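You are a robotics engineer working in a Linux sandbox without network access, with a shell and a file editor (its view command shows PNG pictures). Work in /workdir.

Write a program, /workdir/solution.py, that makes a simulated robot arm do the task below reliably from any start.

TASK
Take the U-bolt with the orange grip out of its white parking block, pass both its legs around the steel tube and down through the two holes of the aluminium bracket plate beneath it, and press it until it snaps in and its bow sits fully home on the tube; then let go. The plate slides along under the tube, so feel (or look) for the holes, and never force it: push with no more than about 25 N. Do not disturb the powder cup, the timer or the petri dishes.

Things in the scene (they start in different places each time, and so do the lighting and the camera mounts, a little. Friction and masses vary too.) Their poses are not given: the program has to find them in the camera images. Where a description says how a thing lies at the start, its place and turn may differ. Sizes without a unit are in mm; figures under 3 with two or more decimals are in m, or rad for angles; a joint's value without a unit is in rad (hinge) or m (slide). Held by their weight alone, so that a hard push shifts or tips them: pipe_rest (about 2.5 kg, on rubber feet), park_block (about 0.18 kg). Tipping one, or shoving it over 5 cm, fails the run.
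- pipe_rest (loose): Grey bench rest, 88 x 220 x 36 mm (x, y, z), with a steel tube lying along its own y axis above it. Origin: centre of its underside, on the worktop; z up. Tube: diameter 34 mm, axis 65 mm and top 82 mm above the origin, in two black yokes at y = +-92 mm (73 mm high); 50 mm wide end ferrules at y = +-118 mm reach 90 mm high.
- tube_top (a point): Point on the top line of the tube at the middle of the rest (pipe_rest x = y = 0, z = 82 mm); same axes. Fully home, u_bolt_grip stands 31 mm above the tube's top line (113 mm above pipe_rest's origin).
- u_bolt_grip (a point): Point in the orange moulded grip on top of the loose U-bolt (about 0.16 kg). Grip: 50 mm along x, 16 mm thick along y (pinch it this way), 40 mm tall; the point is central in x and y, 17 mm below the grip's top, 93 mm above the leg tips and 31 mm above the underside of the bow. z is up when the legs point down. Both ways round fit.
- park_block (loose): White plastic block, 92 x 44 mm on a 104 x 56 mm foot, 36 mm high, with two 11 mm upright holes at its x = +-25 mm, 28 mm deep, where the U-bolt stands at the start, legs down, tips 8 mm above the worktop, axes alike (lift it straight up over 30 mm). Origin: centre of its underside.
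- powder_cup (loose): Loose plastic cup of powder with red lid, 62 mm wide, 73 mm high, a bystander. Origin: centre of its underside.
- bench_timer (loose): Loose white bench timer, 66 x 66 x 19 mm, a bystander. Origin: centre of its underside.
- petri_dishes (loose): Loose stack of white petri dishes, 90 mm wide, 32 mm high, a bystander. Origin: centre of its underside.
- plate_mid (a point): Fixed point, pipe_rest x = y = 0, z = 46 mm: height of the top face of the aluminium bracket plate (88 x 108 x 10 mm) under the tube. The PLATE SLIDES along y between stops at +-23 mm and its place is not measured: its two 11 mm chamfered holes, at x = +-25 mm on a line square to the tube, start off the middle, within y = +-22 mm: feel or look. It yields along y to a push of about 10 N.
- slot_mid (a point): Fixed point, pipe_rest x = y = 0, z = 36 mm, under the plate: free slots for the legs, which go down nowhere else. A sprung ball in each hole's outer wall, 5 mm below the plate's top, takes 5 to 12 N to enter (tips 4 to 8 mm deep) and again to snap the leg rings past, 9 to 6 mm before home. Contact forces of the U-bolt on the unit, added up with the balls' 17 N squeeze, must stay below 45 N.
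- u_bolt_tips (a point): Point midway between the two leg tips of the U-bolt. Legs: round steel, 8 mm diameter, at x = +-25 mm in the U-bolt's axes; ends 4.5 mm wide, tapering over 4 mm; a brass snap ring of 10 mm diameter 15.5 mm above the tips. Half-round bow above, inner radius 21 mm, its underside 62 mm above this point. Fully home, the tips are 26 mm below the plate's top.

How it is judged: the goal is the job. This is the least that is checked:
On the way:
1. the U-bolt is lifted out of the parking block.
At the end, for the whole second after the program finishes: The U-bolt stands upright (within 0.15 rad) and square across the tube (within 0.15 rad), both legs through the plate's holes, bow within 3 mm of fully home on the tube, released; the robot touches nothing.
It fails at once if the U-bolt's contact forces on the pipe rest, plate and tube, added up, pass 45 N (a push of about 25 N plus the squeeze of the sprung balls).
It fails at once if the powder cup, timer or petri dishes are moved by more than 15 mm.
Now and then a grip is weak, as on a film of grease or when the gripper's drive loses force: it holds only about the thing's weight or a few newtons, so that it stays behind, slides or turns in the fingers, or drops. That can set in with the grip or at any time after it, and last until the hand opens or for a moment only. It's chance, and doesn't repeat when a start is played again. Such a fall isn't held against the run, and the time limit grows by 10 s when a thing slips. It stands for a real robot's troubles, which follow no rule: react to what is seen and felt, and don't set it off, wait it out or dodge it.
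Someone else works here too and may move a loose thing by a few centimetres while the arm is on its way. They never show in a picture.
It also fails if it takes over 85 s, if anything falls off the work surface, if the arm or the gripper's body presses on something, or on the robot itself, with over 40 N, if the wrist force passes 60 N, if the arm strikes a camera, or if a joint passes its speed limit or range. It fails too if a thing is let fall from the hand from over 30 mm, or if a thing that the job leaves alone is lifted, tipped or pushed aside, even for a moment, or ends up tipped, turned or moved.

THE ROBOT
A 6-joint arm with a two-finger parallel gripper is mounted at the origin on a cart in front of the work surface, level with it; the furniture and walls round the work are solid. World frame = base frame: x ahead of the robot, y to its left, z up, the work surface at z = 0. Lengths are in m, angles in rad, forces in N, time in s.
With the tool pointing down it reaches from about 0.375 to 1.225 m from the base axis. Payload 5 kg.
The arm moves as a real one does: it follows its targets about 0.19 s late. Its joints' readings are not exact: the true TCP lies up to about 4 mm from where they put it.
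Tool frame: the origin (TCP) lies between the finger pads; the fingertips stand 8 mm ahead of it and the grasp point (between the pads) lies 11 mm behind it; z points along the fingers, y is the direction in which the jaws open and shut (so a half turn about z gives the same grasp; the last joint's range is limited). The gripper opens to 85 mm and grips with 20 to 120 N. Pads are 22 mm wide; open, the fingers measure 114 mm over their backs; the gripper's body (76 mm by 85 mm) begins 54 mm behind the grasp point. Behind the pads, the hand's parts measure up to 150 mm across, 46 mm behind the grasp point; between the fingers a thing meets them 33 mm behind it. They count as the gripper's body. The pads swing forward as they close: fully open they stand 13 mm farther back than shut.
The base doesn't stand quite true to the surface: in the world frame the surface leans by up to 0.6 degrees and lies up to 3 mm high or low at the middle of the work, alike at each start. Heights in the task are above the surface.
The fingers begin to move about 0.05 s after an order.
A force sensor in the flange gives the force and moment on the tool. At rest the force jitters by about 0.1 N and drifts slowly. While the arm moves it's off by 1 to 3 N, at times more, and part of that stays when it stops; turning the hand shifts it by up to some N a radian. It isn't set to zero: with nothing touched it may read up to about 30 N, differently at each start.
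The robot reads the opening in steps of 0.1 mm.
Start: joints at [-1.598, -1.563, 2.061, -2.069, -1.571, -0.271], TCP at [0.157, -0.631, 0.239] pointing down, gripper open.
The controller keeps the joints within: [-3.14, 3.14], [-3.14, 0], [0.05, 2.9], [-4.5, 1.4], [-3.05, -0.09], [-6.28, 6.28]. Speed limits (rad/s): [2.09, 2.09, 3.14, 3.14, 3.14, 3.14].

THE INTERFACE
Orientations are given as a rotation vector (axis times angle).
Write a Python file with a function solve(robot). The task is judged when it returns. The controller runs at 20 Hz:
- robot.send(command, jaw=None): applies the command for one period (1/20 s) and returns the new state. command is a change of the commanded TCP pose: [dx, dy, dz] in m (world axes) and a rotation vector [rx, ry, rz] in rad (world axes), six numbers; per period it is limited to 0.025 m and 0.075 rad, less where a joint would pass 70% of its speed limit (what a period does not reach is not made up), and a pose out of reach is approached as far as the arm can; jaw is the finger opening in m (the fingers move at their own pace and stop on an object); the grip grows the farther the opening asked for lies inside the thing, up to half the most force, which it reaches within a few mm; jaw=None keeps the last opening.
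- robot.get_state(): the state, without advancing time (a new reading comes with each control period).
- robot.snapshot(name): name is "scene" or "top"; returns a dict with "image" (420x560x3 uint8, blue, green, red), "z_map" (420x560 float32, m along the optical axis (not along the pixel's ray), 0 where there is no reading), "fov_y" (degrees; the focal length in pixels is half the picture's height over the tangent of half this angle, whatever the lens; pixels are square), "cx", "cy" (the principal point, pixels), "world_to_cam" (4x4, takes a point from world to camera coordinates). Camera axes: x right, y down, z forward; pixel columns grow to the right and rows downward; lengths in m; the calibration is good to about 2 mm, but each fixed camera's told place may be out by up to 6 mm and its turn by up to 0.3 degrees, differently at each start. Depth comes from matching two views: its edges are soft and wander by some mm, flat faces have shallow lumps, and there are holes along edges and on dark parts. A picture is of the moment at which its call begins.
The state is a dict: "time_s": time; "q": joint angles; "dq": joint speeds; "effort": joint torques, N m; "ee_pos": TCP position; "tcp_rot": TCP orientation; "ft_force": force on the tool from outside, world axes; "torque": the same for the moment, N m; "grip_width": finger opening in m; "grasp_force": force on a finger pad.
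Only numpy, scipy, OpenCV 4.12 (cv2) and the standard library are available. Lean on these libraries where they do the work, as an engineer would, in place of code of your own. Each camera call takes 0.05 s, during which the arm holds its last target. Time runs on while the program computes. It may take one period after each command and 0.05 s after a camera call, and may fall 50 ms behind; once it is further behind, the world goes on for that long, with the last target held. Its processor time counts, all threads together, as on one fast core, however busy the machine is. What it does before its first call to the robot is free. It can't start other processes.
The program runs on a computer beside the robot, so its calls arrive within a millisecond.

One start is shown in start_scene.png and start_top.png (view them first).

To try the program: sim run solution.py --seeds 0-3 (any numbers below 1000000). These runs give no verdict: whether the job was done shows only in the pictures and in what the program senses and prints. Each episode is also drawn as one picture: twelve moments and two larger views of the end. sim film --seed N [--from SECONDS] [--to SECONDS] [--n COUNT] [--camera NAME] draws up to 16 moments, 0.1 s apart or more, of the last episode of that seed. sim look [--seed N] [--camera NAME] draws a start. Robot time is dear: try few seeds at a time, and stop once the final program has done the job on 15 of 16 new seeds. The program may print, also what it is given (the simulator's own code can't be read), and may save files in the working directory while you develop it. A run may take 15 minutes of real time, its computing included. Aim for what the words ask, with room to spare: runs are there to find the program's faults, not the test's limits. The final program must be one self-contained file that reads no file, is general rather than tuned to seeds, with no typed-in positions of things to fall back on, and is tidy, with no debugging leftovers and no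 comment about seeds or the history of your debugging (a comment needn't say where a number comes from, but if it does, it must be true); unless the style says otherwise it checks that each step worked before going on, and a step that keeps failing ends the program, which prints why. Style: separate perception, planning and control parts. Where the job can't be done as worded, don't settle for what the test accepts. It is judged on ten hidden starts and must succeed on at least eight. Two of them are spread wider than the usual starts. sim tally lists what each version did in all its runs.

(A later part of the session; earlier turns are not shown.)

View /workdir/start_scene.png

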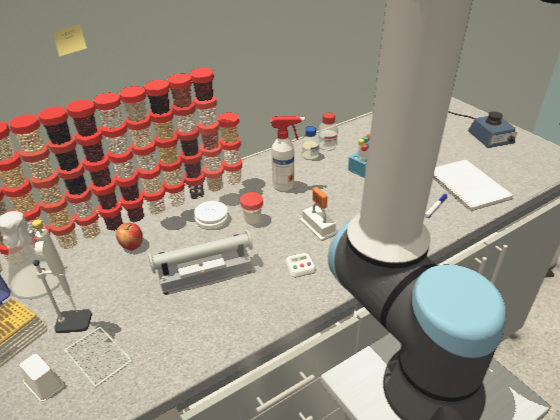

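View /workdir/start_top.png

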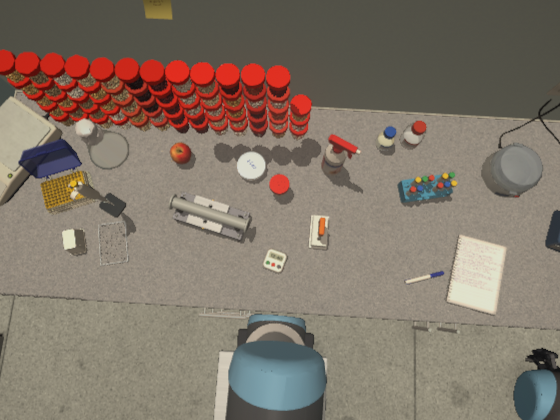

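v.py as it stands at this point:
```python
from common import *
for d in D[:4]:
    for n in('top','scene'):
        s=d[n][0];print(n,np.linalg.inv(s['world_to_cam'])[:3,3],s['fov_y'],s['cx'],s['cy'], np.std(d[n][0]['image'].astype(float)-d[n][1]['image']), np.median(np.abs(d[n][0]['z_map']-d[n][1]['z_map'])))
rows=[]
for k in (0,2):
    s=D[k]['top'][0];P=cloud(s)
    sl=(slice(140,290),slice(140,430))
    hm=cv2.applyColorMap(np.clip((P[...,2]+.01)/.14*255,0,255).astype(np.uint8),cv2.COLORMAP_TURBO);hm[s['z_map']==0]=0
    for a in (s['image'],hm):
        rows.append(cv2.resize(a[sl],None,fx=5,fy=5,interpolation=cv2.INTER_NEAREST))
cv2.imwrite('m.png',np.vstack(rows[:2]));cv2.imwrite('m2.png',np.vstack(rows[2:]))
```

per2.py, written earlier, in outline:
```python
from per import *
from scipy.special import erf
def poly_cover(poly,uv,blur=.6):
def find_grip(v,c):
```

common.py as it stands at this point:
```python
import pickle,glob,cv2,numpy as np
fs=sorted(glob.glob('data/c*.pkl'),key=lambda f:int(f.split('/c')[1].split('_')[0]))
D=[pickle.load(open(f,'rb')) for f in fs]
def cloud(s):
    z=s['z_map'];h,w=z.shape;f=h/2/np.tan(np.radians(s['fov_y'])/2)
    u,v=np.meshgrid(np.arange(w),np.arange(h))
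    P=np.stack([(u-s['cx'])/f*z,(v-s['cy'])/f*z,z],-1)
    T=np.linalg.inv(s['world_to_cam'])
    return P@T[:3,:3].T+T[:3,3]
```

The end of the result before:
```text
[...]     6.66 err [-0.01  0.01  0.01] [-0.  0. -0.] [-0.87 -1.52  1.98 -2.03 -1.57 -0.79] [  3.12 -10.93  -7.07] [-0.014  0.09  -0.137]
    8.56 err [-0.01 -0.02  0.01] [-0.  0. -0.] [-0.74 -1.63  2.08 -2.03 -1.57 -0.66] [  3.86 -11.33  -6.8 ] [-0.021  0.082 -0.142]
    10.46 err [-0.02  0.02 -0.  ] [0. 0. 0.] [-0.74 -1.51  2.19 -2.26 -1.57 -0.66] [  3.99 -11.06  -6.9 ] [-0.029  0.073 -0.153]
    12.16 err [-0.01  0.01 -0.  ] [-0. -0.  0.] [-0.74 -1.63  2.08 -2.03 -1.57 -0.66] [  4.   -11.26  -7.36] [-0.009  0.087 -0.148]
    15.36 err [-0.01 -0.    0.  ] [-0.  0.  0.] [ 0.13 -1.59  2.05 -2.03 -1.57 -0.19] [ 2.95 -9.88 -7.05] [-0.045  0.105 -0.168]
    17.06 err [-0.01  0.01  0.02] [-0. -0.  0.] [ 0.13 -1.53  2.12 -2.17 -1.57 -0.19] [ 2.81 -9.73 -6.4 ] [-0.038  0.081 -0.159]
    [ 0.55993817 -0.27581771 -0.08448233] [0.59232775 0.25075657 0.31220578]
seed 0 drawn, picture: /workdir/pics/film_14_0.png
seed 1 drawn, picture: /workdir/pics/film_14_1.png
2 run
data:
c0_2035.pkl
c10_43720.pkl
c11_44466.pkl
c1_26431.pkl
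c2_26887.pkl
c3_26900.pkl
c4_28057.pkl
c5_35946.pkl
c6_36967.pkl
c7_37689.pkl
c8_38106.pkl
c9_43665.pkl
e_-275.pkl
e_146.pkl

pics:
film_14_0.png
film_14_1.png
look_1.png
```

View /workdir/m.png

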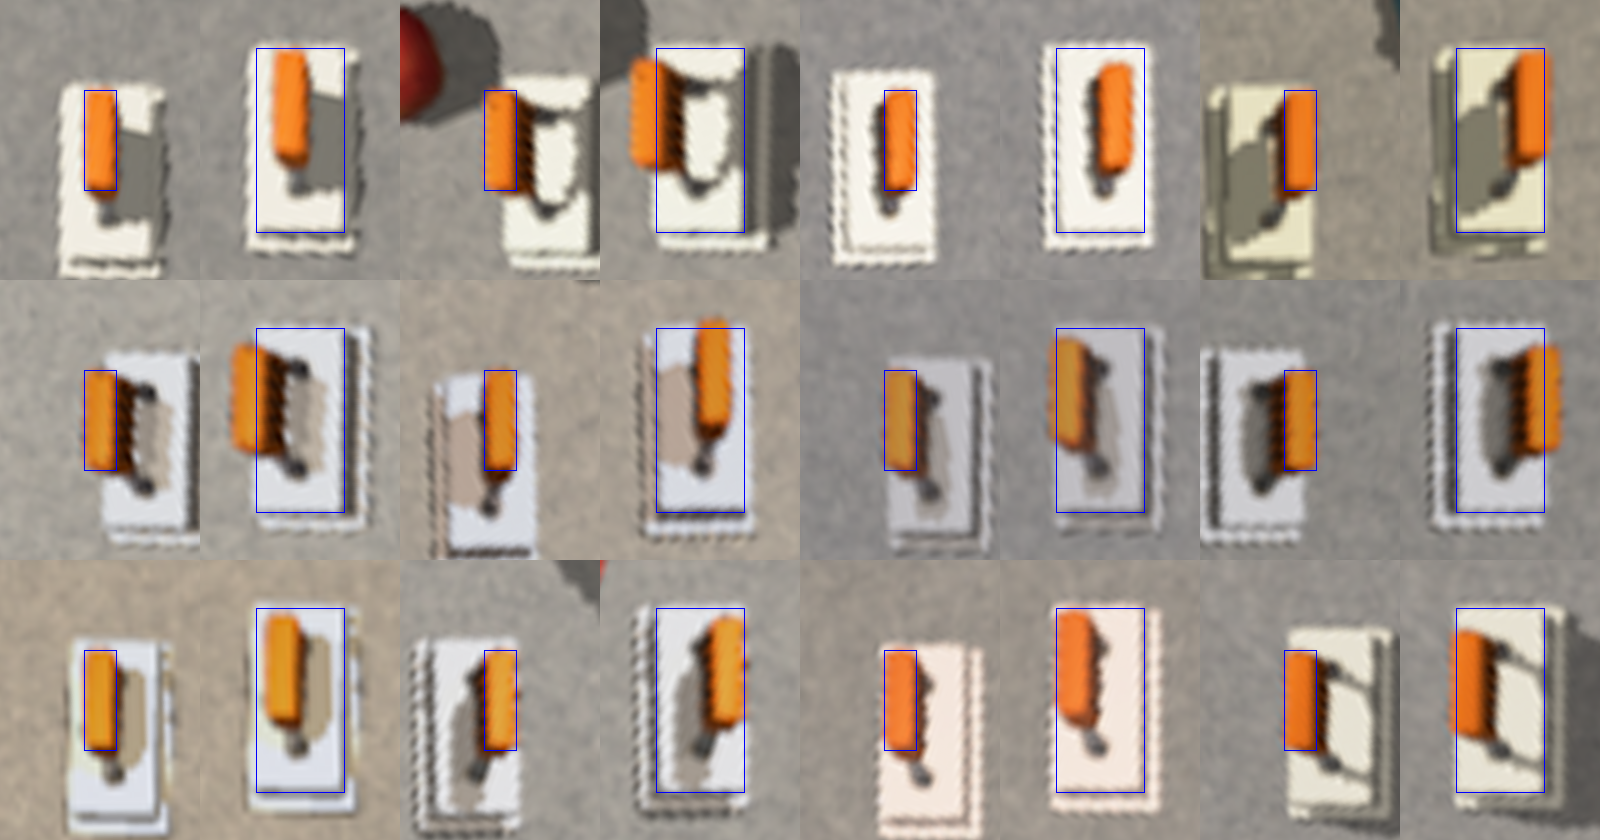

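```bash
cd /workdir; cat > v.py <<'E'
import pickle,cv2,numpy as np
rows=[]
for f in('data/e_146.pkl','data/e_-275.pkl'):
    log,sh,g,r,c=pickle.load(open(f,'rb'))
    for k in(1,2):rows.append(np.hstack([sh[i][k]['image'] for i in(1,2,3,6)]))
cv2.imwrite('m.png',np.vstack(rows))
np.set_printoptions(suppress=True,linewidth=200)
for s in log[175:215]:print(round(s['time_s'],2),s['ee_pos'][2].round(4),s['ft_force'].round(2),s['torque'].round(3))
E
python3 v.py
```

View /workdir/m.png

View /workdir/pics/film_14_0.png

```text
9.46 0.2011 [  3.88 -10.56  -7.39] [-0.017  0.086 -0.156]
9.51 0.1931 [  3.66 -10.83  -6.88] [-0.02   0.074 -0.128]
9.56 0.1854 [  4.28 -10.6   -6.8 ] [-0.011  0.073 -0.14 ]
9.61 0.1782 [  3.58 -10.78  -6.89] [-0.021  0.072 -0.153]
9.66 0.1717 [  4.05 -11.41  -7.14] [-0.005  0.08  -0.152]
9.71 0.1662 [  4.07 -10.56  -6.99] [-0.023  0.074 -0.129]
9.76 0.1615 [  3.74 -11.07  -7.06] [-0.001  0.08  -0.153]
9.81 0.1577 [  3.83 -11.34  -6.9 ] [-0.025  0.083 -0.156]
9.86 0.155 [  3.87 -11.19  -7.51] [-0.004  0.075 -0.153]
9.91 0.153 [  3.48 -11.01  -7.44] [-0.008  0.086 -0.148]
9.96 0.1518 [  3.6  -11.21  -7.35] [-0.008  0.083 -0.153]
10.01 0.1511 [  3.82 -11.11  -7.29] [-0.016  0.08  -0.158]
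10.06 0.1506 [  3.89 -11.02  -7.02] [-0.004  0.086 -0.14 ]
10.11 0.1504 [  3.68 -11.08  -6.69] [-0.019  0.086 -0.149]
10.16 0.1502 [  3.98 -11.33  -6.82] [-0.013  0.078 -0.151]
10.21 0.1501 [  4.   -11.07  -6.72] [-0.011  0.075 -0.149]
10.26 0.1501 [  4.12 -11.04  -6.96] [-0.013  0.074 -0.147]
10.31 0.1501 [  3.94 -11.11  -6.94] [-0.005  0.087 -0.144]
10.36 0.15 [  3.95 -11.1   -6.89] [-0.01   0.078 -0.14 ]
10.41 0.15 [  4.06 -11.04  -6.76] [-0.014  0.088 -0.143]
10.46 0.15 [  3.99 -11.06  -6.9 ] [-0.029  0.073 -0.153]
10.61 0.15 [  4.06 -11.06  -6.85] [-0.011  0.075 -0.138]
10.66 0.15 [  4.04 -11.03  -6.73] [-0.016  0.079 -0.153]
10.71 0.1501 [  4.18 -11.18  -6.99] [-0.012  0.086 -0.156]
10.76 0.1505 [  3.88 -11.19  -7.45] [-0.01   0.09  -0.174]
10.81 0.1516 [  3.94 -11.07  -7.6 ] [ 0.     0.079 -0.145]
10.86 0.1536 [  4.16 -10.52  -7.48] [-0.01  0.07 -0.14]
10.91 0.1567 [  4.09 -10.75  -7.89] [-0.009  0.09  -0.15 ]
10.96 0.1611 [  3.94 -10.68  -7.39] [-0.005  0.093 -0.157]
11.01 0.1668 [  3.8  -11.19  -8.08] [-0.003  0.084 -0.144]
11.06 0.1738 [  3.22 -10.81  -7.57] [-0.009  0.081 -0.142]
11.11 0.1818 [  3.69 -11.05  -7.74] [-0.022  0.084 -0.147]
11.16 0.1907 [  4.07 -11.16  -7.78] [-0.006  0.08  -0.134]
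11.21 0.2001 [  3.77 -11.28  -7.05] [-0.005  0.085 -0.153]
11.26 0.2096 [  4.4  -10.74  -6.86] [-0.006  0.092 -0.148]
11.31 0.2189 [  3.74 -10.22  -6.63] [-0.011  0.09  -0.131]
11.36 0.2278 [  4.53 -10.76  -6.88] [-0.007  0.088 -0.147]
11.41 0.2357 [  4.17 -10.94  -7.31] [-0.014  0.088 -0.16 ]
11.46 0.2425 [  4.09 -11.1   -6.32] [-0.018  0.085 -0.148]
11.51 0.2481 [  4.35 -11.38  -6.88] [-0.006  0.084 -0.143]
```

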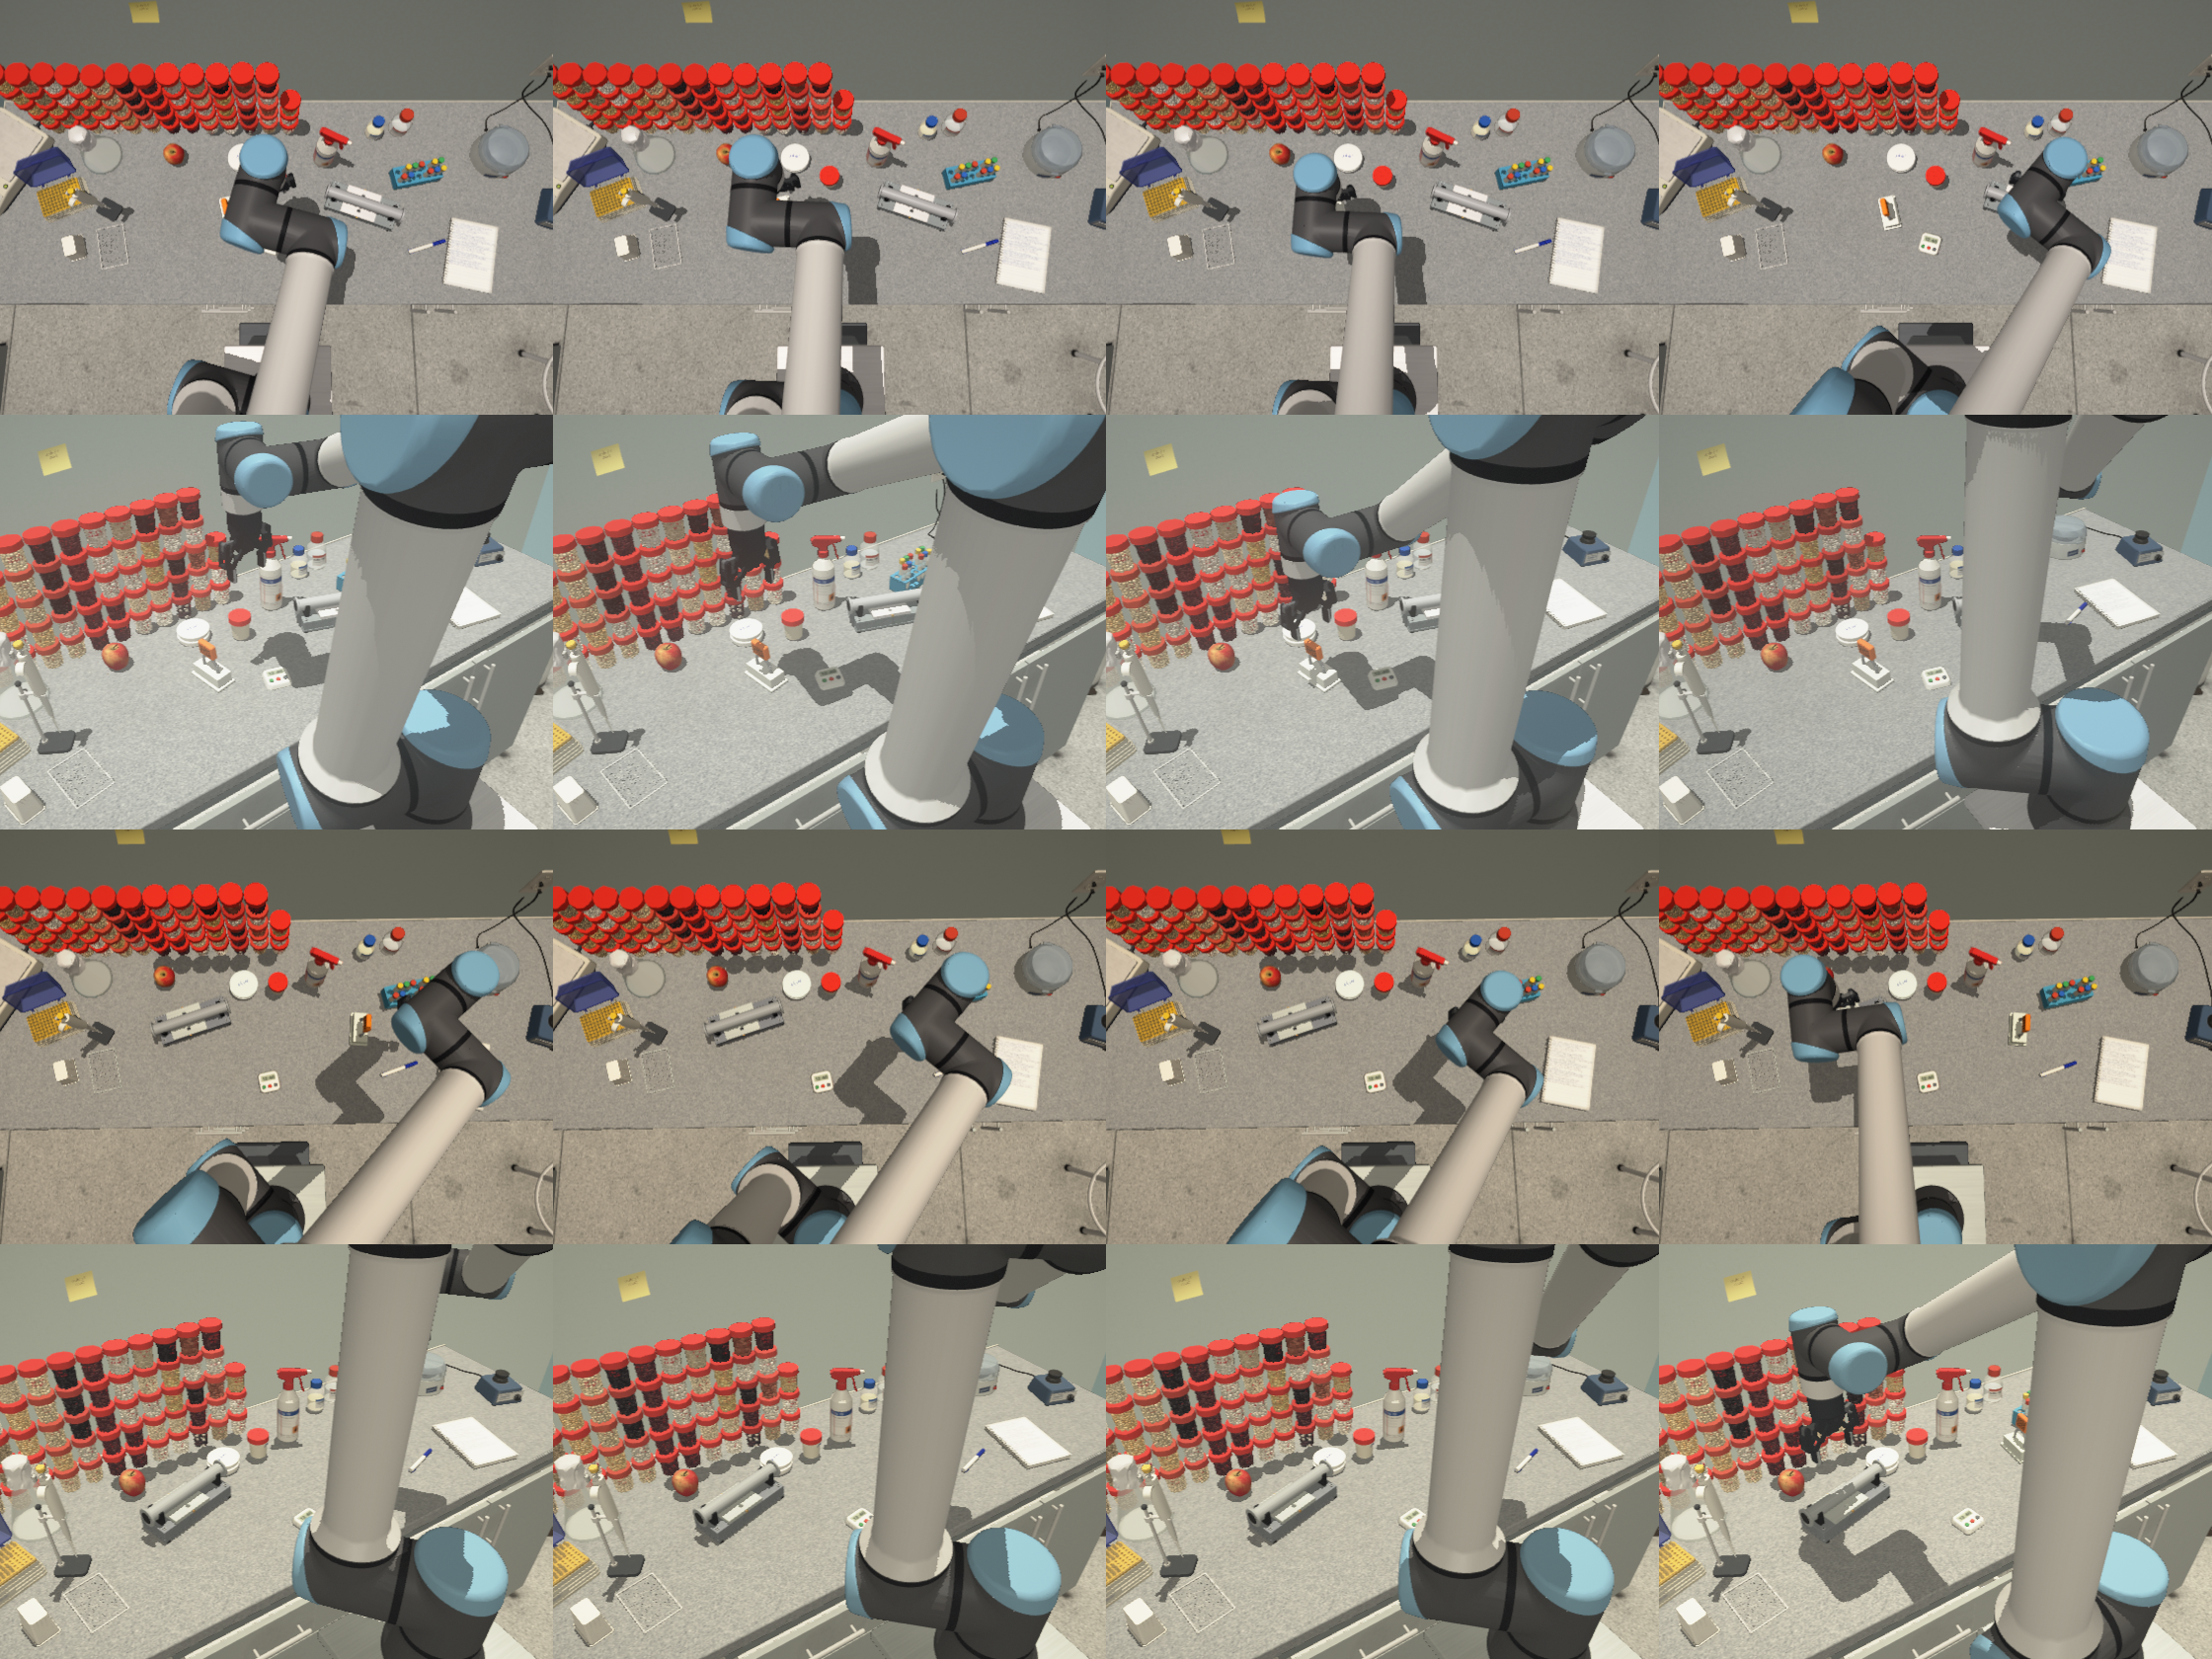

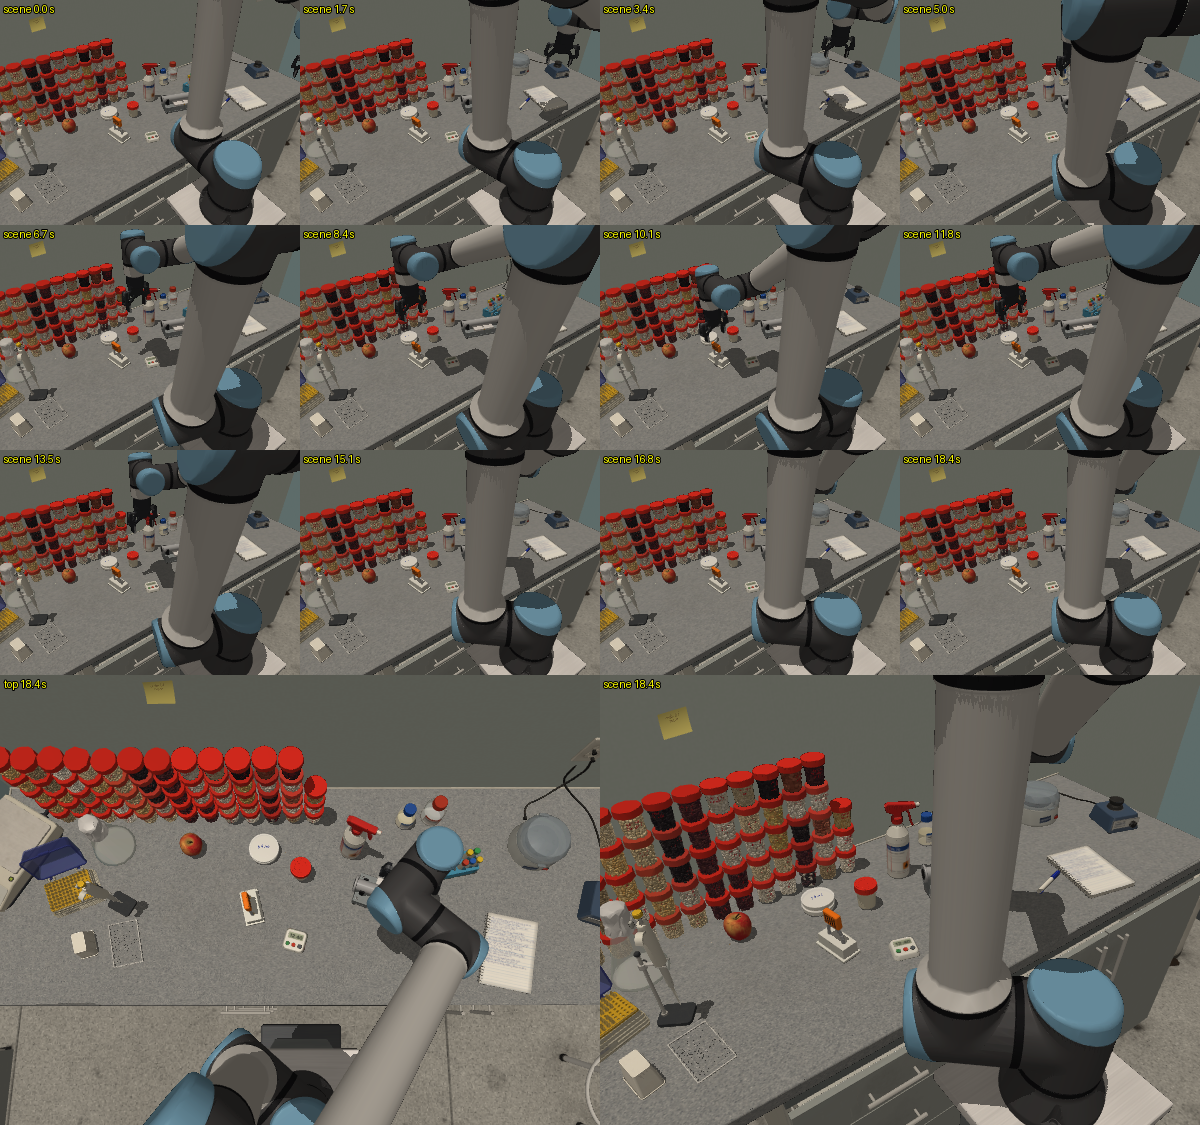

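```bash
cd /workdir; cat > v.py <<'E'
import pickle
from per2 import *
np.set_printoptions(suppress=True,linewidth=200)
ims=[]
for f in('data/e_146.pkl','data/e_-275.pkl'):
    log,sh,g,r,c=pickle.load(open(f,'rb'));print(f,c@[.6,0,1])
    for s,t,sc in sh:
      for v in (View([t]),View([sc])):
        p=s['ee_pos']
        hsv=cv2.cvtColor(v.image.astype(np.uint8),cv2.COLOR_BGR2HSV);m=cv2.inRange(hsv,(90,45,40),(112,255,255))>0
        d=v.points-p
        k=m&v.valid&(np.hypot(d[...,0],d[...,1])<.065)&(d[...,2]>.28)
        core=k&(np.hypot(d[...,0],d[...,1])<.028)
        if core.sum()<20: continue
        z=np.median(v.points[core][:,2])
        top=v.eye[2]>1.2
        if not top: print('      scene z',round(z-p[2],4));continue
        out=[]
        n,lab=cv2.connectedComponents((m&((d[...,2]>.2)|~v.valid)).astype(np.uint8));k=lab==np.bincount(lab[core]).argmax()
        for dz in(0,.01,.02):
            P=v.eye+v.rays[k]*((z-dz-v.eye[2])/v.rays[k][:,2:]);out.append(((P.mean(0)-p)[:2]*1000).round(1))
        print(p.round(2),round(z-p[2],4),out,round(np.sqrt(k.sum()/np.pi)*(v.depth[core].mean())/v.f,4),hsv[k].mean(0).round())
        u=v.project(P.mean(0)).astype(int);im=v.image.astype(np.uint8).copy();im2=im.copy();im2[k]=im2[k]//2+127
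        im=cv2.copyMakeBorder(im2,40,40,40,40,0)
        ims.append(cv2.resize(im[u[1]:u[1]+80,u[0]:u[0]+80],None,fx=3,fy=3))
while len(ims)<14:ims.append(ims[0]*0)
cv2.imwrite('m.png',np.vstack([np.hstack(ims[:7]),np.hstack(ims[7:14])]))
E
python3 v.py
```

View /workdir/m.png

```text
data/e_146.pkl 0.002188147947303183
[ 0.42 -0.45  0.3 ] 0.3355 [array([ 3.6, 15.1]), array([5.1, 9.2]), array([6.7, 3.2])] 0.0411 [100.  88. 173.]
[0.56 0.03 0.26] 0.3363 [array([-1.9,  1.3]), array([1.3, 1.5]), array([4.5, 1.8])] 0.0435 [100.  87. 185.]
      scene z 0.3321
[0.56 0.15 0.26] 0.3356 [array([-1.7, -1. ]), array([1.5, 0.8]), array([4.6, 2.5])] 0.0436 [100.  87. 185.]
      scene z 0.3336
[0.56 0.15 0.15] 0.3362 [array([-1.9, -0.5]), array([0.9, 1. ]), array([3.6, 2.6])] 0.0439 [100.  87. 185.]
      scene z 0.3337
[0.56 0.15 0.26] 0.336 [array([-1.6, -1.2]), array([1.6, 0.6]), array([4.7, 2.4])] 0.0437 [100.  87. 185.]
      scene z 0.3332
[ 0.58 -0.27  0.26] 0.3354 [array([-1.4,  7.1]), array([2. , 3.7]), array([5.5, 0.3])] 0.043 [100.  88. 184.]
[ 0.58 -0.27  0.19] 0.3355 [array([-2.5,  6.3]), array([0.7, 3.2]), array([3.8, 0. ])] 0.0441 [100.  89. 182.]
data/e_-275.pkl -0.001273510322400997
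[ 0.42 -0.45  0.3 ] 0.3297 [array([-3. , 14.1]), array([-1.5,  8.3]), array([-0. ,  2.4])] 0.0441 [ 97.  74. 162.]
[ 0.56 -0.4   0.26] 0.3288 [array([-6.1, 14.1]), array([-2.9,  9.2]), array([0.2, 4.4])] 0.043 [ 97.  74. 169.]
[ 0.56 -0.28  0.26] 0.3301 [array([-8.3, 12.3]), array([-5.2,  9. ]), array([-2.1,  5.6])] 0.0434 [ 97.  75. 173.]
[ 0.56 -0.28  0.15] 0.3297 [array([-7. , 12.2]), array([-4.2,  9.2]), array([-1.5,  6.3])] 0.0436 [ 97.  74. 172.]
[ 0.56 -0.28  0.26] 0.3303 [array([-8.1, 12.2]), array([-5. ,  8.9]), array([-1.9,  5.5])] 0.0434 [ 97.  74. 173.]
[0.59 0.25 0.26] 0.3321 [array([-10. ,   2.1]), array([-6.5,  5.4]), array([-2.9,  8.6])] 0.0435 [ 97.  75. 168.]
      scene z 0.3308
[0.59 0.25 0.19] 0.3323 [array([-10. ,   2.7]), array([-6.8,  5.7]), array([-3.5,  8.8])] 0.0439 [ 97.  75. 167.]
      scene z 0.3304
```

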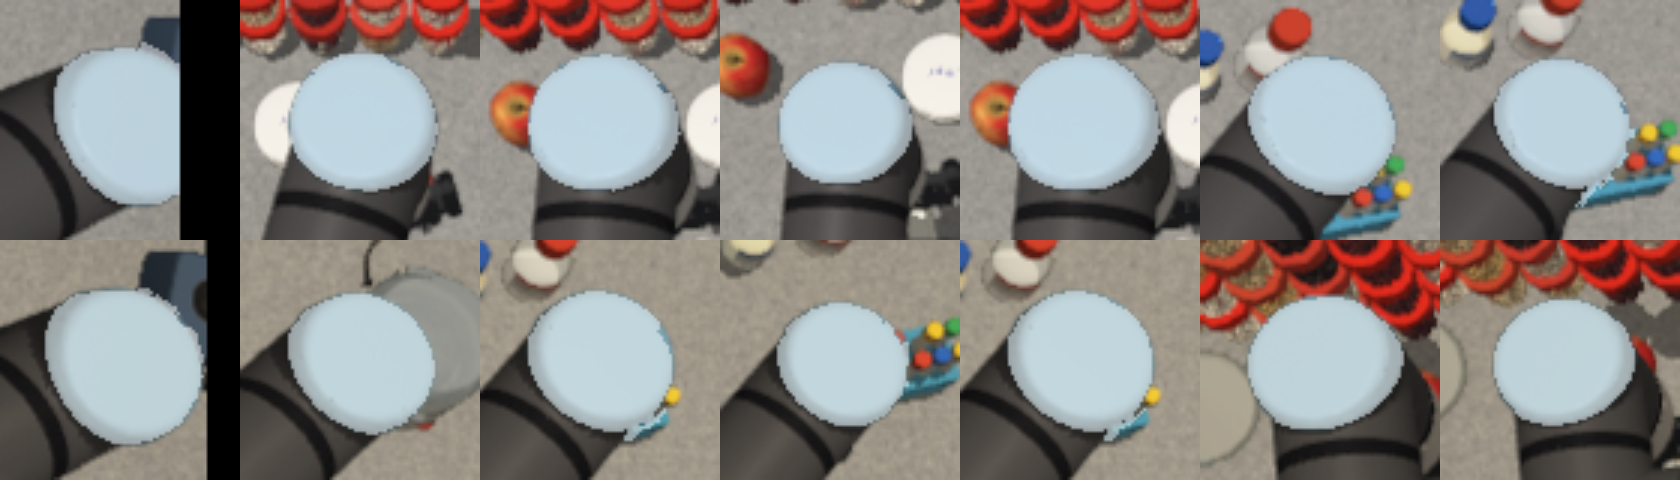

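```bash
cd /workdir; cat > solution.py <<'E'
"""Fit the U-bolt over the tube and snap it into the sliding bracket plate."""
from dataclasses import dataclass

import cv2
import numpy as np
from scipy.ndimage import map_coordinates
from scipy.optimize import least_squares, minimize
from scipy.spatial.transform import Rotation
from scipy.special import erf, expit

DT = 0.05
UP = np.array([0.0, 0.0, 1.0])

GRIP_SIZE = np.array([0.050, 0.016, 0.040])
GRIP_TOP_TO_TIPS = 0.110
PARKED_GRIP_TOP = 0.118
HOME_GRIP_TOP = 0.130
PLATE_TOP = 0.046
TUBE_TOP = 0.082
HOME_DEPTH = 0.026
LEG_X = 0.025
CAP_TOP = 0.333
CAP_OUTLINE = 0.014
PINCH_DEPTH = 0.027
TIP_DROP = GRIP_TOP_TO_TIPS - PINCH_DEPTH


class Failure(Exception):
    """A step did not work."""


def rot_z(angle):
    c, s = np.cos(angle), np.sin(angle)
    return np.array([[c, -s, 0.0], [s, c, 0.0], [0.0, 0.0, 1.0]])


def wrap_half_turn(angle):
    return (angle + np.pi / 2) % np.pi - np.pi / 2


@dataclass
class Pose:
    pos: np.ndarray
    yaw: float

    def world(self, local):
        return np.asarray(local) @ rot_z(self.yaw).T + self.pos

    def local(self, world):
        return (np.asarray(world) - self.pos) @ rot_z(self.yaw)


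# ---------------------------------------------------------------- perception

class View:
    """Averaged snapshots of one camera."""

    def __init__(self, shots):
        first = shots[0]
        self.image = np.mean([s["image"] for s in shots], axis=0, dtype=np.float32)
        self.hsv = cv2.cvtColor(self.image.astype(np.uint8), cv2.COLOR_BGR2HSV)
        depths = np.array([s["z_map"] for s in shots])
        count = (depths > 0).sum(axis=0)
        self.valid = count > 0
        rows, cols = count.shape
        self.focal = rows / 2 / np.tan(np.radians(first["fov_y"]) / 2)
        self.centre = np.array([first["cx"], first["cy"]])
        transform = np.asarray(first["world_to_cam"])
        self.rot = transform[:3, :3]
        self.eye = -self.rot.T @ transform[:3, 3]
        uv = np.stack(np.meshgrid(np.arange(cols), np.arange(rows)), axis=-1)
        self.rays = np.dstack([(uv - self.centre) / self.focal, np.ones((rows, cols))]) @ self.rot
        self.points = self.eye + self.rays * (depths.sum(axis=0) / np.maximum(count, 1))[..., None]

    def project(self, points):
        cam = (points - self.eye) @ self.rot.T
        return cam[..., :2] / cam[..., 2:] * self.focal + self.centre

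    def sample(self, channel, points):
        uv = self.project(points)
        return map_coordinates(channel, [uv[..., 1], uv[..., 0]], order=1, mode="nearest")

    def on_level(self, mask, z):
        rays = self.rays[mask]
        return self.eye + rays * (z - self.eye[2]) / rays[:, 2:]


class Table:
    def __init__(self, view):
        pts = view.points[::3, ::3][view.valid[::3, ::3]]
        pts = pts[(abs(pts[:, 2]) < 0.03) & (pts[:, 0] > 0.3) & (abs(pts[:, 1]) < 0.6)]
        design = np.c_[pts[:, :2], np.ones(len(pts))]
        self.plane = np.array([0.0, 0.0, np.median(pts[:, 2])])
        for tolerance in (0.015, 0.008, 0.006, 0.006):
            keep = abs(pts[:, 2] - design @ self.plane) < tolerance
            self.plane = np.linalg.lstsq(design[keep], pts[keep, 2], rcond=None)[0]

    def height(self, points):
        return points[..., 2] - points[..., :2] @ self.plane[:2] - self.plane[2]

    def point(self, xy, height=0.0):
        return np.array([xy[0], xy[1], self.plane @ [xy[0], xy[1], 1.0] + height])


def match_rest(view, table):
    cell, origin, shape = 0.005, np.array([0.2, -0.7]), (160, 280)
    height = table.height(view.points)
    index = np.floor((view.points[..., :2] - origin) / cell).astype(int)
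    keep = view.valid & (index >= 0).all(-1) & (index < shape).all(-1) & (height < 0.15)
    grid = np.full(shape, -1.0)
    np.maximum.at(grid, tuple(index[keep].T), height[keep])
    bands = [((grid > low) & (grid < high)).astype(np.float32)
             for low, high in ((-0.02, 0.018), (0.024, 0.056), (0.066, 0.098))]
    steps = np.arange(-30, 31) * cell
    patch = np.dstack([*np.meshgrid(steps, steps, indexing="ij"), np.zeros((61, 61))])
    best_score, best = 0.0, None
    for yaw in np.radians(np.arange(-90, 90, 5)):
        x, y, _ = np.moveaxis(abs(patch @ rot_z(yaw)), -1, 0)
        rim = ((x > 0.05) | (y > 0.132)) & (x < 0.06) & (y < 0.142)
        deck = (x > 0.023) & (x < 0.042) & (y < 0.106)
        tube = (x < 0.014) & (y < 0.12)
        score = sum(cv2.filter2D(band, -1, np.float32(weight * part / part.sum()), borderType=cv2.BORDER_CONSTANT)
                    for band, part, weight in zip(bands, (rim, deck, tube), (0.2, 0.4, 0.4)))
        if score.max() > best_score:
            peak = np.array(np.unravel_index(score.argmax(), shape))
            best_score, best = score.max(), Pose(table.point(origin + (peak + 0.5) * cell), yaw)
    if best_score < 0.75:
        raise Failure("the pipe rest is not in view")
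    return best


def fit_rest(view, table, guess):
    local = guess.local(view.points)
    keep = view.valid & (abs(local) < [0.06, 0.14, 0.11]).all(-1)
    points = view.points[keep]
    height = table.height(points)

    def residual(p):
        x, y, _ = abs(Pose(table.point(p), p[2]).local(points)).T / 0.002 * 1.0
        body = expit(22 - x) * (0.036 * expit(55 - y) + 0.010 * expit(27 - y))
        tube = expit(8.5 - x) * expit(62.5 - y)
        return body * (1 - tube) + 0.080 * tube - height

    p = least_squares(residual, [*guess.pos[:2], guess.yaw], loss="soft_l1", f_scale=0.005, x_scale=[1, 1, 10]).x
    return Pose(table.point(p), p[2])


def find_holes(view, rest):
    """Pose of the point midway between the plate's holes, on its top face."""
    shade = np.log(view.image.mean(axis=2) + 20.0)

    def patch(pose, xs, ys):
        x, y = np.meshgrid(xs, ys, indexing="ij")
        return view.sample(shade, pose.world(np.dstack([x, y, np.zeros_like(x)])))

    pose = Pose(rest.pos + PLATE_TOP * UP, rest.yaw)
    yaws = rest.yaw + np.arange(-0.05, 0.0501, 0.0025)
    across, along = np.arange(-0.055, 0.055, 0.001), np.arange(-0.08, 0.0801, 0.002)
    sharpness = [np.sum(np.diff(patch(Pose(pose.pos, yaw), across, along).mean(axis=1)) ** 2) for yaw in yaws]
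    pose.yaw = yaws[np.argmax(sharpness)]

    strips = np.outer([-1, 1], np.linspace(0.030, 0.040, 5)).ravel()
    spot = np.linspace(-0.002, 0.002, 3)
    length = np.linspace(-0.045, 0.045, 19)
    sides = np.array([-1, 1])

    def cues(p):
        at = Pose(pose.world([p[0], p[1], 0.0]), pose.yaw)
        ends = patch(at, strips, 0.052 * sides).mean() - patch(at, strips, 0.056 * sides).mean()
        flanks = patch(at, 0.042 * sides, length).mean() - patch(at, 0.046 * sides, length).mean()
        bores = np.add.outer(LEG_X * sides, spot).ravel()
        holes = patch(at, bores, 0.010 * sides).mean() - patch(at, bores, spot).mean()
        return np.array([ends, flanks, holes])

    slide = max(np.arange(-0.030, 0.0301, 0.001), key=lambda y: cues([0.0, y]).sum())
    start = np.array([0.0, slide])
    p = minimize(lambda p: -cues(p).sum(), start, method="Nelder-Mead",
                 options={"initial_simplex": start + [[0, 0], [0.001, 0], [0, 0.001]], "xatol": 1e-4}).x
    print("holes", (p * 1000).round(1), round(pose.yaw - rest.yaw, 4), cues(p).round(2))
    return Pose(pose.world([p[0], p[1], 0.0]), wrap_half_turn(pose.yaw))


def polygon_cover(corners, pixels):
    hull = corners[cv2.convexHull(corners.astype(np.float32), returnPoints=False).ravel()]
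    edges = np.roll(hull, -1, axis=0) - hull
    normals = np.c_[-edges[:, 1], edges[:, 0]] / (np.linalg.norm(edges, axis=1, keepdims=True) + 1e-9)
    normals *= np.sign(((hull.mean(axis=0) - hull) * normals).sum(axis=1))[:, None]
    inside = (pixels @ normals.T - (hull * normals).sum(axis=1)).min(axis=1)
    return 0.5 + 0.5 * erf(inside / 0.85)


def find_grip(view, table, top):
    height = table.height(view.points)
    count, labels, stats, _ = cv2.connectedComponentsWithStats(cv2.inRange(view.hsv, (7, 140, 50), (19, 255, 255)))
    blobs = [labels == i for i in range(1, count) if stats[i, cv2.CC_STAT_AREA] >= 45]
    blobs = [b for b in blobs if (b & view.valid).any() and abs(np.percentile(height[b & view.valid], 75) - top) < 0.02]
    if not blobs:
        raise Failure("the orange grip is not in view")
    blob = max(blobs, key=np.sum)
    print("grip height", np.percentile(height[blob & view.valid], 75).round(4))
    z = table.point(view.points[blob & view.valid].mean(axis=0), top)[2]
    flat = view.on_level(blob, z)[:, :2]
    axis = np.linalg.eigh(np.cov(flat.T))[1][:, 1]
    window = cv2.dilate(blob.astype(np.uint8), np.ones((7, 7), np.uint8)) > 0
    pixels = np.argwhere(window)[:, ::-1].astype(float)
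    orange = (view.image[..., 2] - view.image[..., 0])[window]
    box = np.array([[x, y, h] for h in (0, -1) for x in (-0.5, 0.5) for y in (-0.5, 0.5)]) * GRIP_SIZE

    def residual(p):
        corners = view.project(Pose(np.array([p[0], p[1], z]), p[2]).world(box))
        design = np.c_[polygon_cover(corners[:4], pixels), polygon_cover(corners, pixels), np.ones(len(pixels))]
        return design @ np.linalg.lstsq(design, orange, rcond=None)[0] - orange

    p = least_squares(residual, [*flat.mean(axis=0), np.arctan2(axis[1], axis[0])], x_scale=[1, 1, 30]).x
    return Pose(np.array([p[0], p[1], z]), wrap_half_turn(p[2]))


def camera_offset(view, tcp):
    rel = view.points - tcp
    radius = np.hypot(rel[..., 0], rel[..., 1])
    blue = cv2.inRange(view.hsv, (88, 35, 40), (115, 255, 255)) > 0
    core = blue & view.valid & (radius < 0.028) & (abs(rel[..., 2] - CAP_TOP) < 0.02)
    if core.sum() < 100:
        raise Failure("the wrist cap is not in view")
    z = np.median(view.points[core][:, 2])
    near = blue & ((rel[..., 2] > 0.2) | ~view.valid)
    near = cv2.morphologyEx(near.astype(np.uint8), cv2.MORPH_OPEN, np.ones((3, 3), np.uint8))
    labels = cv2.connectedComponents(near)[1]
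    cap = (labels == np.bincount(labels[core]).argmax()).astype(np.uint8)
    cap = cv2.morphologyEx(cap, cv2.MORPH_OPEN, cv2.getStructuringElement(cv2.MORPH_ELLIPSE, (17, 17))) > 0
    seen = view.on_level(cap, z - CAP_OUTLINE).mean(axis=0)
    return np.array([seen[0], seen[1], z - CAP_TOP]) - tcp


# ------------------------------------------------------------------ planning

def tool_down(yaw):
    return Rotation.from_euler("xz", [np.pi, yaw])


def arc(start, goal, share):
    a, b = (np.array([np.hypot(p[0], p[1]), np.arctan2(p[1], p[0]), p[2]]) for p in (start, goal))
    radius, azimuth, z = (a + np.outer(share, b - a)).T
    return np.c_[radius * np.cos(azimuth), radius * np.sin(azimuth), z]


class Planner:
    def __init__(self, view, tcp):
        self.eye = view.eye
        pts = view.points[view.valid]
        own = (pts[:, 0] < 0.3) | (np.hypot(*(pts - tcp)[:, :2].T) < 0.2)
        self.obstacles = pts[~own & (pts[:, 2] > 0.05) & (pts[:, 2] < 0.4)][::2]

    def travel_height(self, start, goal, drop):
        path = arc(start, goal, np.linspace(0, 1, 40))
        distance = np.linalg.norm(self.obstacles[:, None, :2] - path[:, :2], axis=2).min(axis=1)
        z = self.obstacles[:, 2]
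        needs = np.r_[z[distance < 0.05] + drop, z[distance < 0.10], 0.0]
        return needs.max() + 0.025

    def viewpoint(self, pose, half_size, z):
        corners = pose.world(np.array([[x, y, 0] for x in (-1, 0, 1) for y in (-1, 0, 1)]) * [*half_size, 0])
        sight = self.eye - corners
        sight /= np.linalg.norm(sight, axis=1, keepdims=True)
        radius = np.clip(np.hypot(*pose.pos[:2]), 0.48, 0.62)
        for azimuth in np.arctan2(pose.pos[1], pose.pos[0]) - np.arange(0.1, 0.9, 0.02):
            tcp = rot_z(azimuth) @ [radius, 0.0, z]
            back = -rot_z(azimuth - np.arcsin(0.174 / radius))[:, 0]
            spheres = [(tcp + 0.04 * UP, 0.08), (tcp + 0.3 * UP, 0.06), (tcp + 0.27 * UP + 0.12 * back, 0.095)]
            if all(np.linalg.norm(np.cross(c - corners, sight), axis=1).min() > r for c, r in spheres):
                break
        return tcp


# ------------------------------------------------------------------- control

class Arm:
    def __init__(self, robot):
        self.robot = robot
        self.state = robot.get_state()
        self.target = self.pos.copy()
        self.rot = Rotation.from_rotvec(self.state["tcp_rot"])
        self.jaw = None
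        self.zero = np.zeros(6)

    @property
    def pos(self):
        return np.asarray(self.state["ee_pos"])

    @property
    def wrench(self):
        return np.r_[self.state["ft_force"], self.state["torque"]] - self.zero

    @property
    def force(self):
        return self.wrench[:3]

    def step(self, shift=(0, 0, 0), turn=(0, 0, 0)):
        self.state = self.robot.send(np.r_[shift, turn], jaw=self.jaw)
        self.target = self.target + shift
        self.rot = Rotation.from_rotvec(turn) * self.rot

    def hold(self, periods):
        readings = []
        for _ in range(periods):
            self.step()
            readings.append(self.wrench)
        return np.mean(readings, axis=0)

    def settle(self):
        for _ in range(12):
            if np.linalg.norm(self.pos - self.target) < 0.0002:
                break
            self.step()

    def tare(self, periods=5):
        self.settle()
        self.zero = self.zero + self.hold(periods)

    def move(self, goal, rot=None, speed=0.15, accel=0.8, limit=None, swing=False):
        start = self.target
        turn = np.zeros(3) if rot is None else (rot * self.rot.inv()).as_rotvec()
        length = np.linalg.norm(goal - start) * (1.15 if swing else 1.0)
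        duration = max(1.5 * length / speed, np.sqrt(6 * length / accel), 1.5 * np.linalg.norm(turn) / 0.9, DT)
        t = np.linspace(0, 1, int(np.ceil(duration / DT)) + 1)
        share = t * t * (3 - 2 * t)
        path = arc(start, goal, share) if swing else start + np.outer(share, goal - start)
        for point, part in zip(path[1:], np.diff(share)):
            self.step(point - self.target, turn * part)
            if limit is not None and np.linalg.norm(self.force) > limit:
                self.step(self.pos - self.target)
                return False
        return True

    def set_jaw(self, opening, speed=None):
        if speed is not None:
            for self.jaw in np.arange(self.state["grip_width"], opening, np.sign(opening - self.state["grip_width"]) * speed * DT):
                self.step()
        self.jaw = opening
        self.hold(3)
        for _ in range(30):
            before = self.state["grip_width"]
            self.step()
            if abs(self.state["grip_width"] - before) < 0.00015:
                break

    def look(self, frames=3):
        self.settle()
        return View([self.robot.snapshot("top") for _ in range(frames)])


# ---------------------------------------------------------------------- task

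class Job:
    def __init__(self, robot):
        self.arm = Arm(robot)
        view = self.arm.look()
        self.table = Table(view)
        self.planner = Planner(view, self.arm.pos)
        self.grip = find_grip(view, self.table, PARKED_GRIP_TOP)
        self.see_rest(view)

    def log(self, *a):
        print(round(self.arm.state["time_s"], 2), *a)

    def see_rest(self, view):
        self.rest = fit_rest(view, self.table, match_rest(view, self.table))
        self.holes = find_holes(view, self.rest)
        self.log(self.holes)

    def travel(self, goal, yaw, drop, speed=0.4):
        arm = self.arm
        z = max(self.planner.travel_height(arm.target, goal, drop), goal[2])
        if arm.target[2] < z:
            arm.move(np.r_[arm.target[:2], z])
        arm.move(np.r_[goal[:2], z], tool_down(yaw), speed=speed, swing=True)

    def run(self):
        arm = self.arm
        self.log(self.grip)
        self.travel(self.planner.viewpoint(self.grip, (0.05, 0.04), 0.18), self.grip.yaw, 0.02)
        view = arm.look()
        self.grip = find_grip(view, self.table, PARKED_GRIP_TOP)
        self.log(self.grip)
        arm.jaw = 0.060
        self.travel(self.grip.pos + 0.04 * UP, self.grip.yaw, 0.01)
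        arm.move(self.grip.pos + 0.025 * UP)
        offset = camera_offset(arm.look(2), arm.pos)
        self.log("offset", offset.round(4))
        top = self.grip.pos - offset
        arm.move(top + 0.02 * UP)
        arm.tare()
        arm.move(top - PINCH_DEPTH * UP, speed=0.05, limit=5)
        arm.set_jaw(0.032)
        arm.tare()
        arm.set_jaw(0.008, speed=0.02)
        self.log("closed", arm.hold(4).round(2), arm.state["grip_width"], arm.state["grasp_force"])
        arm.move(arm.target + 0.045 * UP, speed=0.06, limit=12)
        arm.settle()
        self.log("lifted", arm.hold(5).round(3), arm.state["grip_width"], arm.state["grasp_force"])
        self.travel(self.planner.viewpoint(self.holes, (0.06, 0.14), 0.20), self.holes.yaw, TIP_DROP, 0.3)
        self.see_rest(arm.look())
        above = self.holes.pos + (TUBE_TOP - PLATE_TOP + TIP_DROP + 0.015) * UP
        self.travel(above, self.holes.yaw, TIP_DROP, 0.3)
        arm.move(above)
        offset = camera_offset(arm.look(2), arm.pos)
        self.log("offset", offset.round(4))
        mouth = self.holes.pos - offset + TIP_DROP * UP
        arm.move(np.r_[mouth[:2], arm.target[2]])
        arm.tare()
        self.log("mouth", mouth.round(5))
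        ok = arm.move(mouth + 0.006 * UP, speed=0.02, limit=3)
        self.log("down", ok)
        arm.tare()
        while ok and arm.pos[2] > mouth[2] - 0.032 and arm.state["time_s"] < 50:
            f = arm.force
            side = np.sign(f[:2]) * np.maximum(abs(f[:2]) - 0.5, 0) * 0.0004
            arm.step(np.r_[side, -0.003] * DT)
            if arm.force[2] > 17:
                break
        self.log("pressed", ((arm.pos - mouth) * 1000).round(1), arm.hold(6).round(2))
        arm.move(arm.target + 0.0005 * UP)
        arm.set_jaw(0.05, speed=0.05)
        arm.move(arm.target + 0.07 * UP)
        self.travel(self.planner.viewpoint(self.holes, (0.06, 0.14), 0.20), self.holes.yaw, 0.01)
        view = arm.look()
        self.log(find_grip(view, self.table, HOME_GRIP_TOP))
        self.see_rest(view)


def solve(robot):
    try:
        Job(robot).run()
    except Failure as failure:
        print("Stopped:", failure)
E
cat > dev.py <<'E'
import sys,pickle,os,numpy as np
sys.path.insert(0,'/workdir')
import solution
class Rec:
    def __init__(s,r): s.r=r;s.log=[];s.shots=[]
    def send(s,c,jaw=None):
        st=s.r.send(c,jaw=jaw);s.log.append((np.array(c),jaw,st));return st
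    def get_state(s): return s.r.get_state()
    def snapshot(s,n):
        x=s.r.snapshot(n);s.shots.append((s.r.get_state(),n,x));return x
def solve(robot):
    r=Rec(robot);key='%05d'%(abs(robot.get_state()['ft_force'][0])*1e6%1e5)
    print('key',key)
    try: solution.solve(r)
    finally: pickle.dump((r.log,r.shots),open('/workdir/data/r_%s.pkl'%key,'wb'))
E
python3 - <<'E'
from common import D
from solution import *
for d in D:
    v=View(d['top'][:3]);t=Table(v);find_holes(v,fit_rest(v,t,match_rest(v,t)));g=find_grip(v,t,.118);p=Planner(v,d['state']['ee_pos']);vp=p.viewpoint(g,(.05,.04),.18);print(g.pos.round(2),vp.round(2),p.travel_height(d['state']['ee_pos'],vp,.02))
E
sim run dev.py --seeds 0-1
```

```text
holes [0.  9.1] 0.0025 [0.26 0.4  0.64]
grip height 0.114
[0.56 0.15 0.12] [ 0.57 -0.08  0.18] 0.1335488914470134
holes [ 0.2 18.9] -0.005 [0.31 0.4  0.72]
grip height 0.1144
[0.66 0.27 0.12] [0.62 0.06 0.18] 0.17124814685971543
holes [ 0.2 11.2] 0.0025 [0.32 0.35 1.15]
grip height 0.1144
[ 0.44 -0.19  0.12] [ 0.34 -0.34  0.18] 0.025
holes [-1.  12.3] -0.0025 [0.23 0.38 0.66]
grip height 0.1121
[ 0.56 -0.28  0.12] [ 0.46 -0.42  0.18] 0.025
holes [-0.2 19. ] 0.0025 [0.13 0.43 0.96]
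grip height 0.114
[0.59 0.31 0.11] [0.61 0.08 0.18] 0.17900335690198585
holes [ 0.1 17.6] 0.0 [0.23 0.5  0.96]
grip height 0.1154
[ 0.56 -0.27  0.12] [ 0.47 -0.4   0.18] 0.025
holes [-1.4 23.5] -0.005 [0.17 0.37 0.68]
grip height 0.1151
[0.55 0.2  0.12] [ 0.59 -0.03  0.18] 0.13477004008320134
holes [0.6 9.6] 0.0 [0.31 0.33 1.18]
grip height 0.1139
[ 0.57 -0.25  0.12] [ 0.47 -0.4   0.18] 0.025
holes [-0.4 12.1] -0.0075 [0.27 0.44 0.99]
grip height 0.1155
[0.54 0.11 0.12] [ 0.55 -0.1   0.18] 0.12927202404358504
holes [-0.5 14.7] 0.005 [0.24 0.47 0.68]
grip height 0.1145
[ 0.58 -0.11  0.12] [ 0.51 -0.3   0.18] 0.025
holes [-0.9 22.7] -0.01 [0.38 0.42 0.77]
grip height 0.1134
[0.49 0.28 0.12] [0.56 0.05 0.18] 0.13437723607431548
holes [-1.4 14.3] -0.0025 [0.4  0.38 0.4 ]
grip height 0.1136
[0.5  0.18 0.12] [ 0.53 -0.05  0.18] 0.111354926202997
seed 0: ran (45.17 s, 1.27 s of it while the program computed)
  peaks (forces smoothed over 0.04 s; joint_speed as a share of its limit): {'wrist_N': 5.36, 'joint_speed': 0.27}
  printed:
    key 78435
    grip height 0.1148
    holes [-0.1  8. ] 0.0025 [0.26 0.4  0.64]
    0.0 Pose(pos=array([ 0.57875877, -0.25836227,  0.04812586]), yaw=np.float64(-0.3469609235830289))
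    0.0 Pose(pos=array([0.55750805, 0.14694887, 0.12039307]), yaw=np.float64(0.23465357784823526))
    grip height 0.114
    3.98 Pose(pos=array([0.55622943, 0.15318552, 0.12039724]), yaw=np.float64(0.23857472205162367))
    6.44 offset [0.002  0.0018 0.003 ]
    11.09 closed [-0.11 -0.82  1.45 -0.32  0.04  0.  ] 0.0154 53.4643292427063
    13.09 lifted [ 0.298  0.518 -2.407  0.011 -0.016 -0.003] 0.0154 51.648584604263306
    holes [-0.3  9. ] -0.0025 [0.26 0.39 0.63]
    18.14 Pose(pos=array([ 0.57876679, -0.25836354,  0.04812585]), yaw=np.float64(-0.3465652842035163))
    20.78 offset [0.0026 0.0027 0.003 ]
    21.93 mouth [ 0.5762  -0.26102  0.12813]
    25.53 down True
    39.13 pressed [  0.3  -0.1 -32.1] [ 0.56  0.62  6.87  0.18 -0.07  0.04]
    grip height 0.1271
    43.33 Pose(pos=array([ 0.57901502, -0.25765156,  0.1321267 ]), yaw=np.float64(-0.34351532760414205))
    holes [0.3 8.4] -0.005 [0.26 0.37 0.58]
    43.33 Pose(pos=array([ 0.57863465, -0.25846895,  0.04812767]), yaw=np.float64(-0.34670431226685716))
seed 1: ran (40.26 s, 1.26 s of it while the program computed)
  peaks (forces smoothed over 0.04 s; joint_speed as a share of its limit): {'wrist_N': 23.15, 'joint_speed': 0.22}
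  printed:
    key 20087
    grip height 0.1128
    holes [-0.9 12.4] -0.0025 [0.23 0.38 0.66]
    0.0 Pose(pos=array([0.58766373, 0.26251625, 0.04567323]), yaw=np.float64(0.3099085601937521))
    0.0 Pose(pos=array([ 0.55993247, -0.27581325,  0.11578011]), yaw=np.float64(-0.08440363551265406))
    grip height 0.1126
    3.08 Pose(pos=array([ 0.55927878, -0.283719  ,  0.11575961]), yaw=np.float64(-0.08769102297869757))
    5.34 offset [-0.0035  0.0084 -0.0033]
    9.99 closed [-0.52  0.64  1.36  0.2   0.12 -0.  ] 0.015300000000000001 58.330108523368835
    11.89 lifted [-0.049 -0.236 -2.519  0.006  0.009 -0.003] 0.015300000000000001 58.38598608970642
    holes [-0.9 12.3] -0.0025 [0.23 0.38 0.66]
    14.69 Pose(pos=array([0.58772062, 0.26251475, 0.04567363]), yaw=np.float64(0.30861432864745186))
    17.91 offset [-0.0051  0.0069 -0.0012]
    19.16 mouth [0.59286 0.25562 0.12988]
    22.46 down True
    34.11 pressed [ -0.1  -0.6 -25.7] [-7.220e+00 -1.160e+00  2.233e+01 -3.000e-01  2.140e+00  2.000e-02]
    grip height 0.1279
    38.46 Pose(pos=array([0.58659846, 0.26603684, 0.12976123]), yaw=np.float64(0.31894399263983386))
    holes [-1.  13.7] -0.01 [0.22 0.37 0.52]
    38.46 Pose(pos=array([0.58706149, 0.26356487, 0.04567305]), yaw=np.float64(0.30920039843382185))
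seed 0 drawn, picture: /workdir/pics/film_16_0.png
seed 1 drawn, picture: /workdir/pics/film_16_1.png
2 run
```

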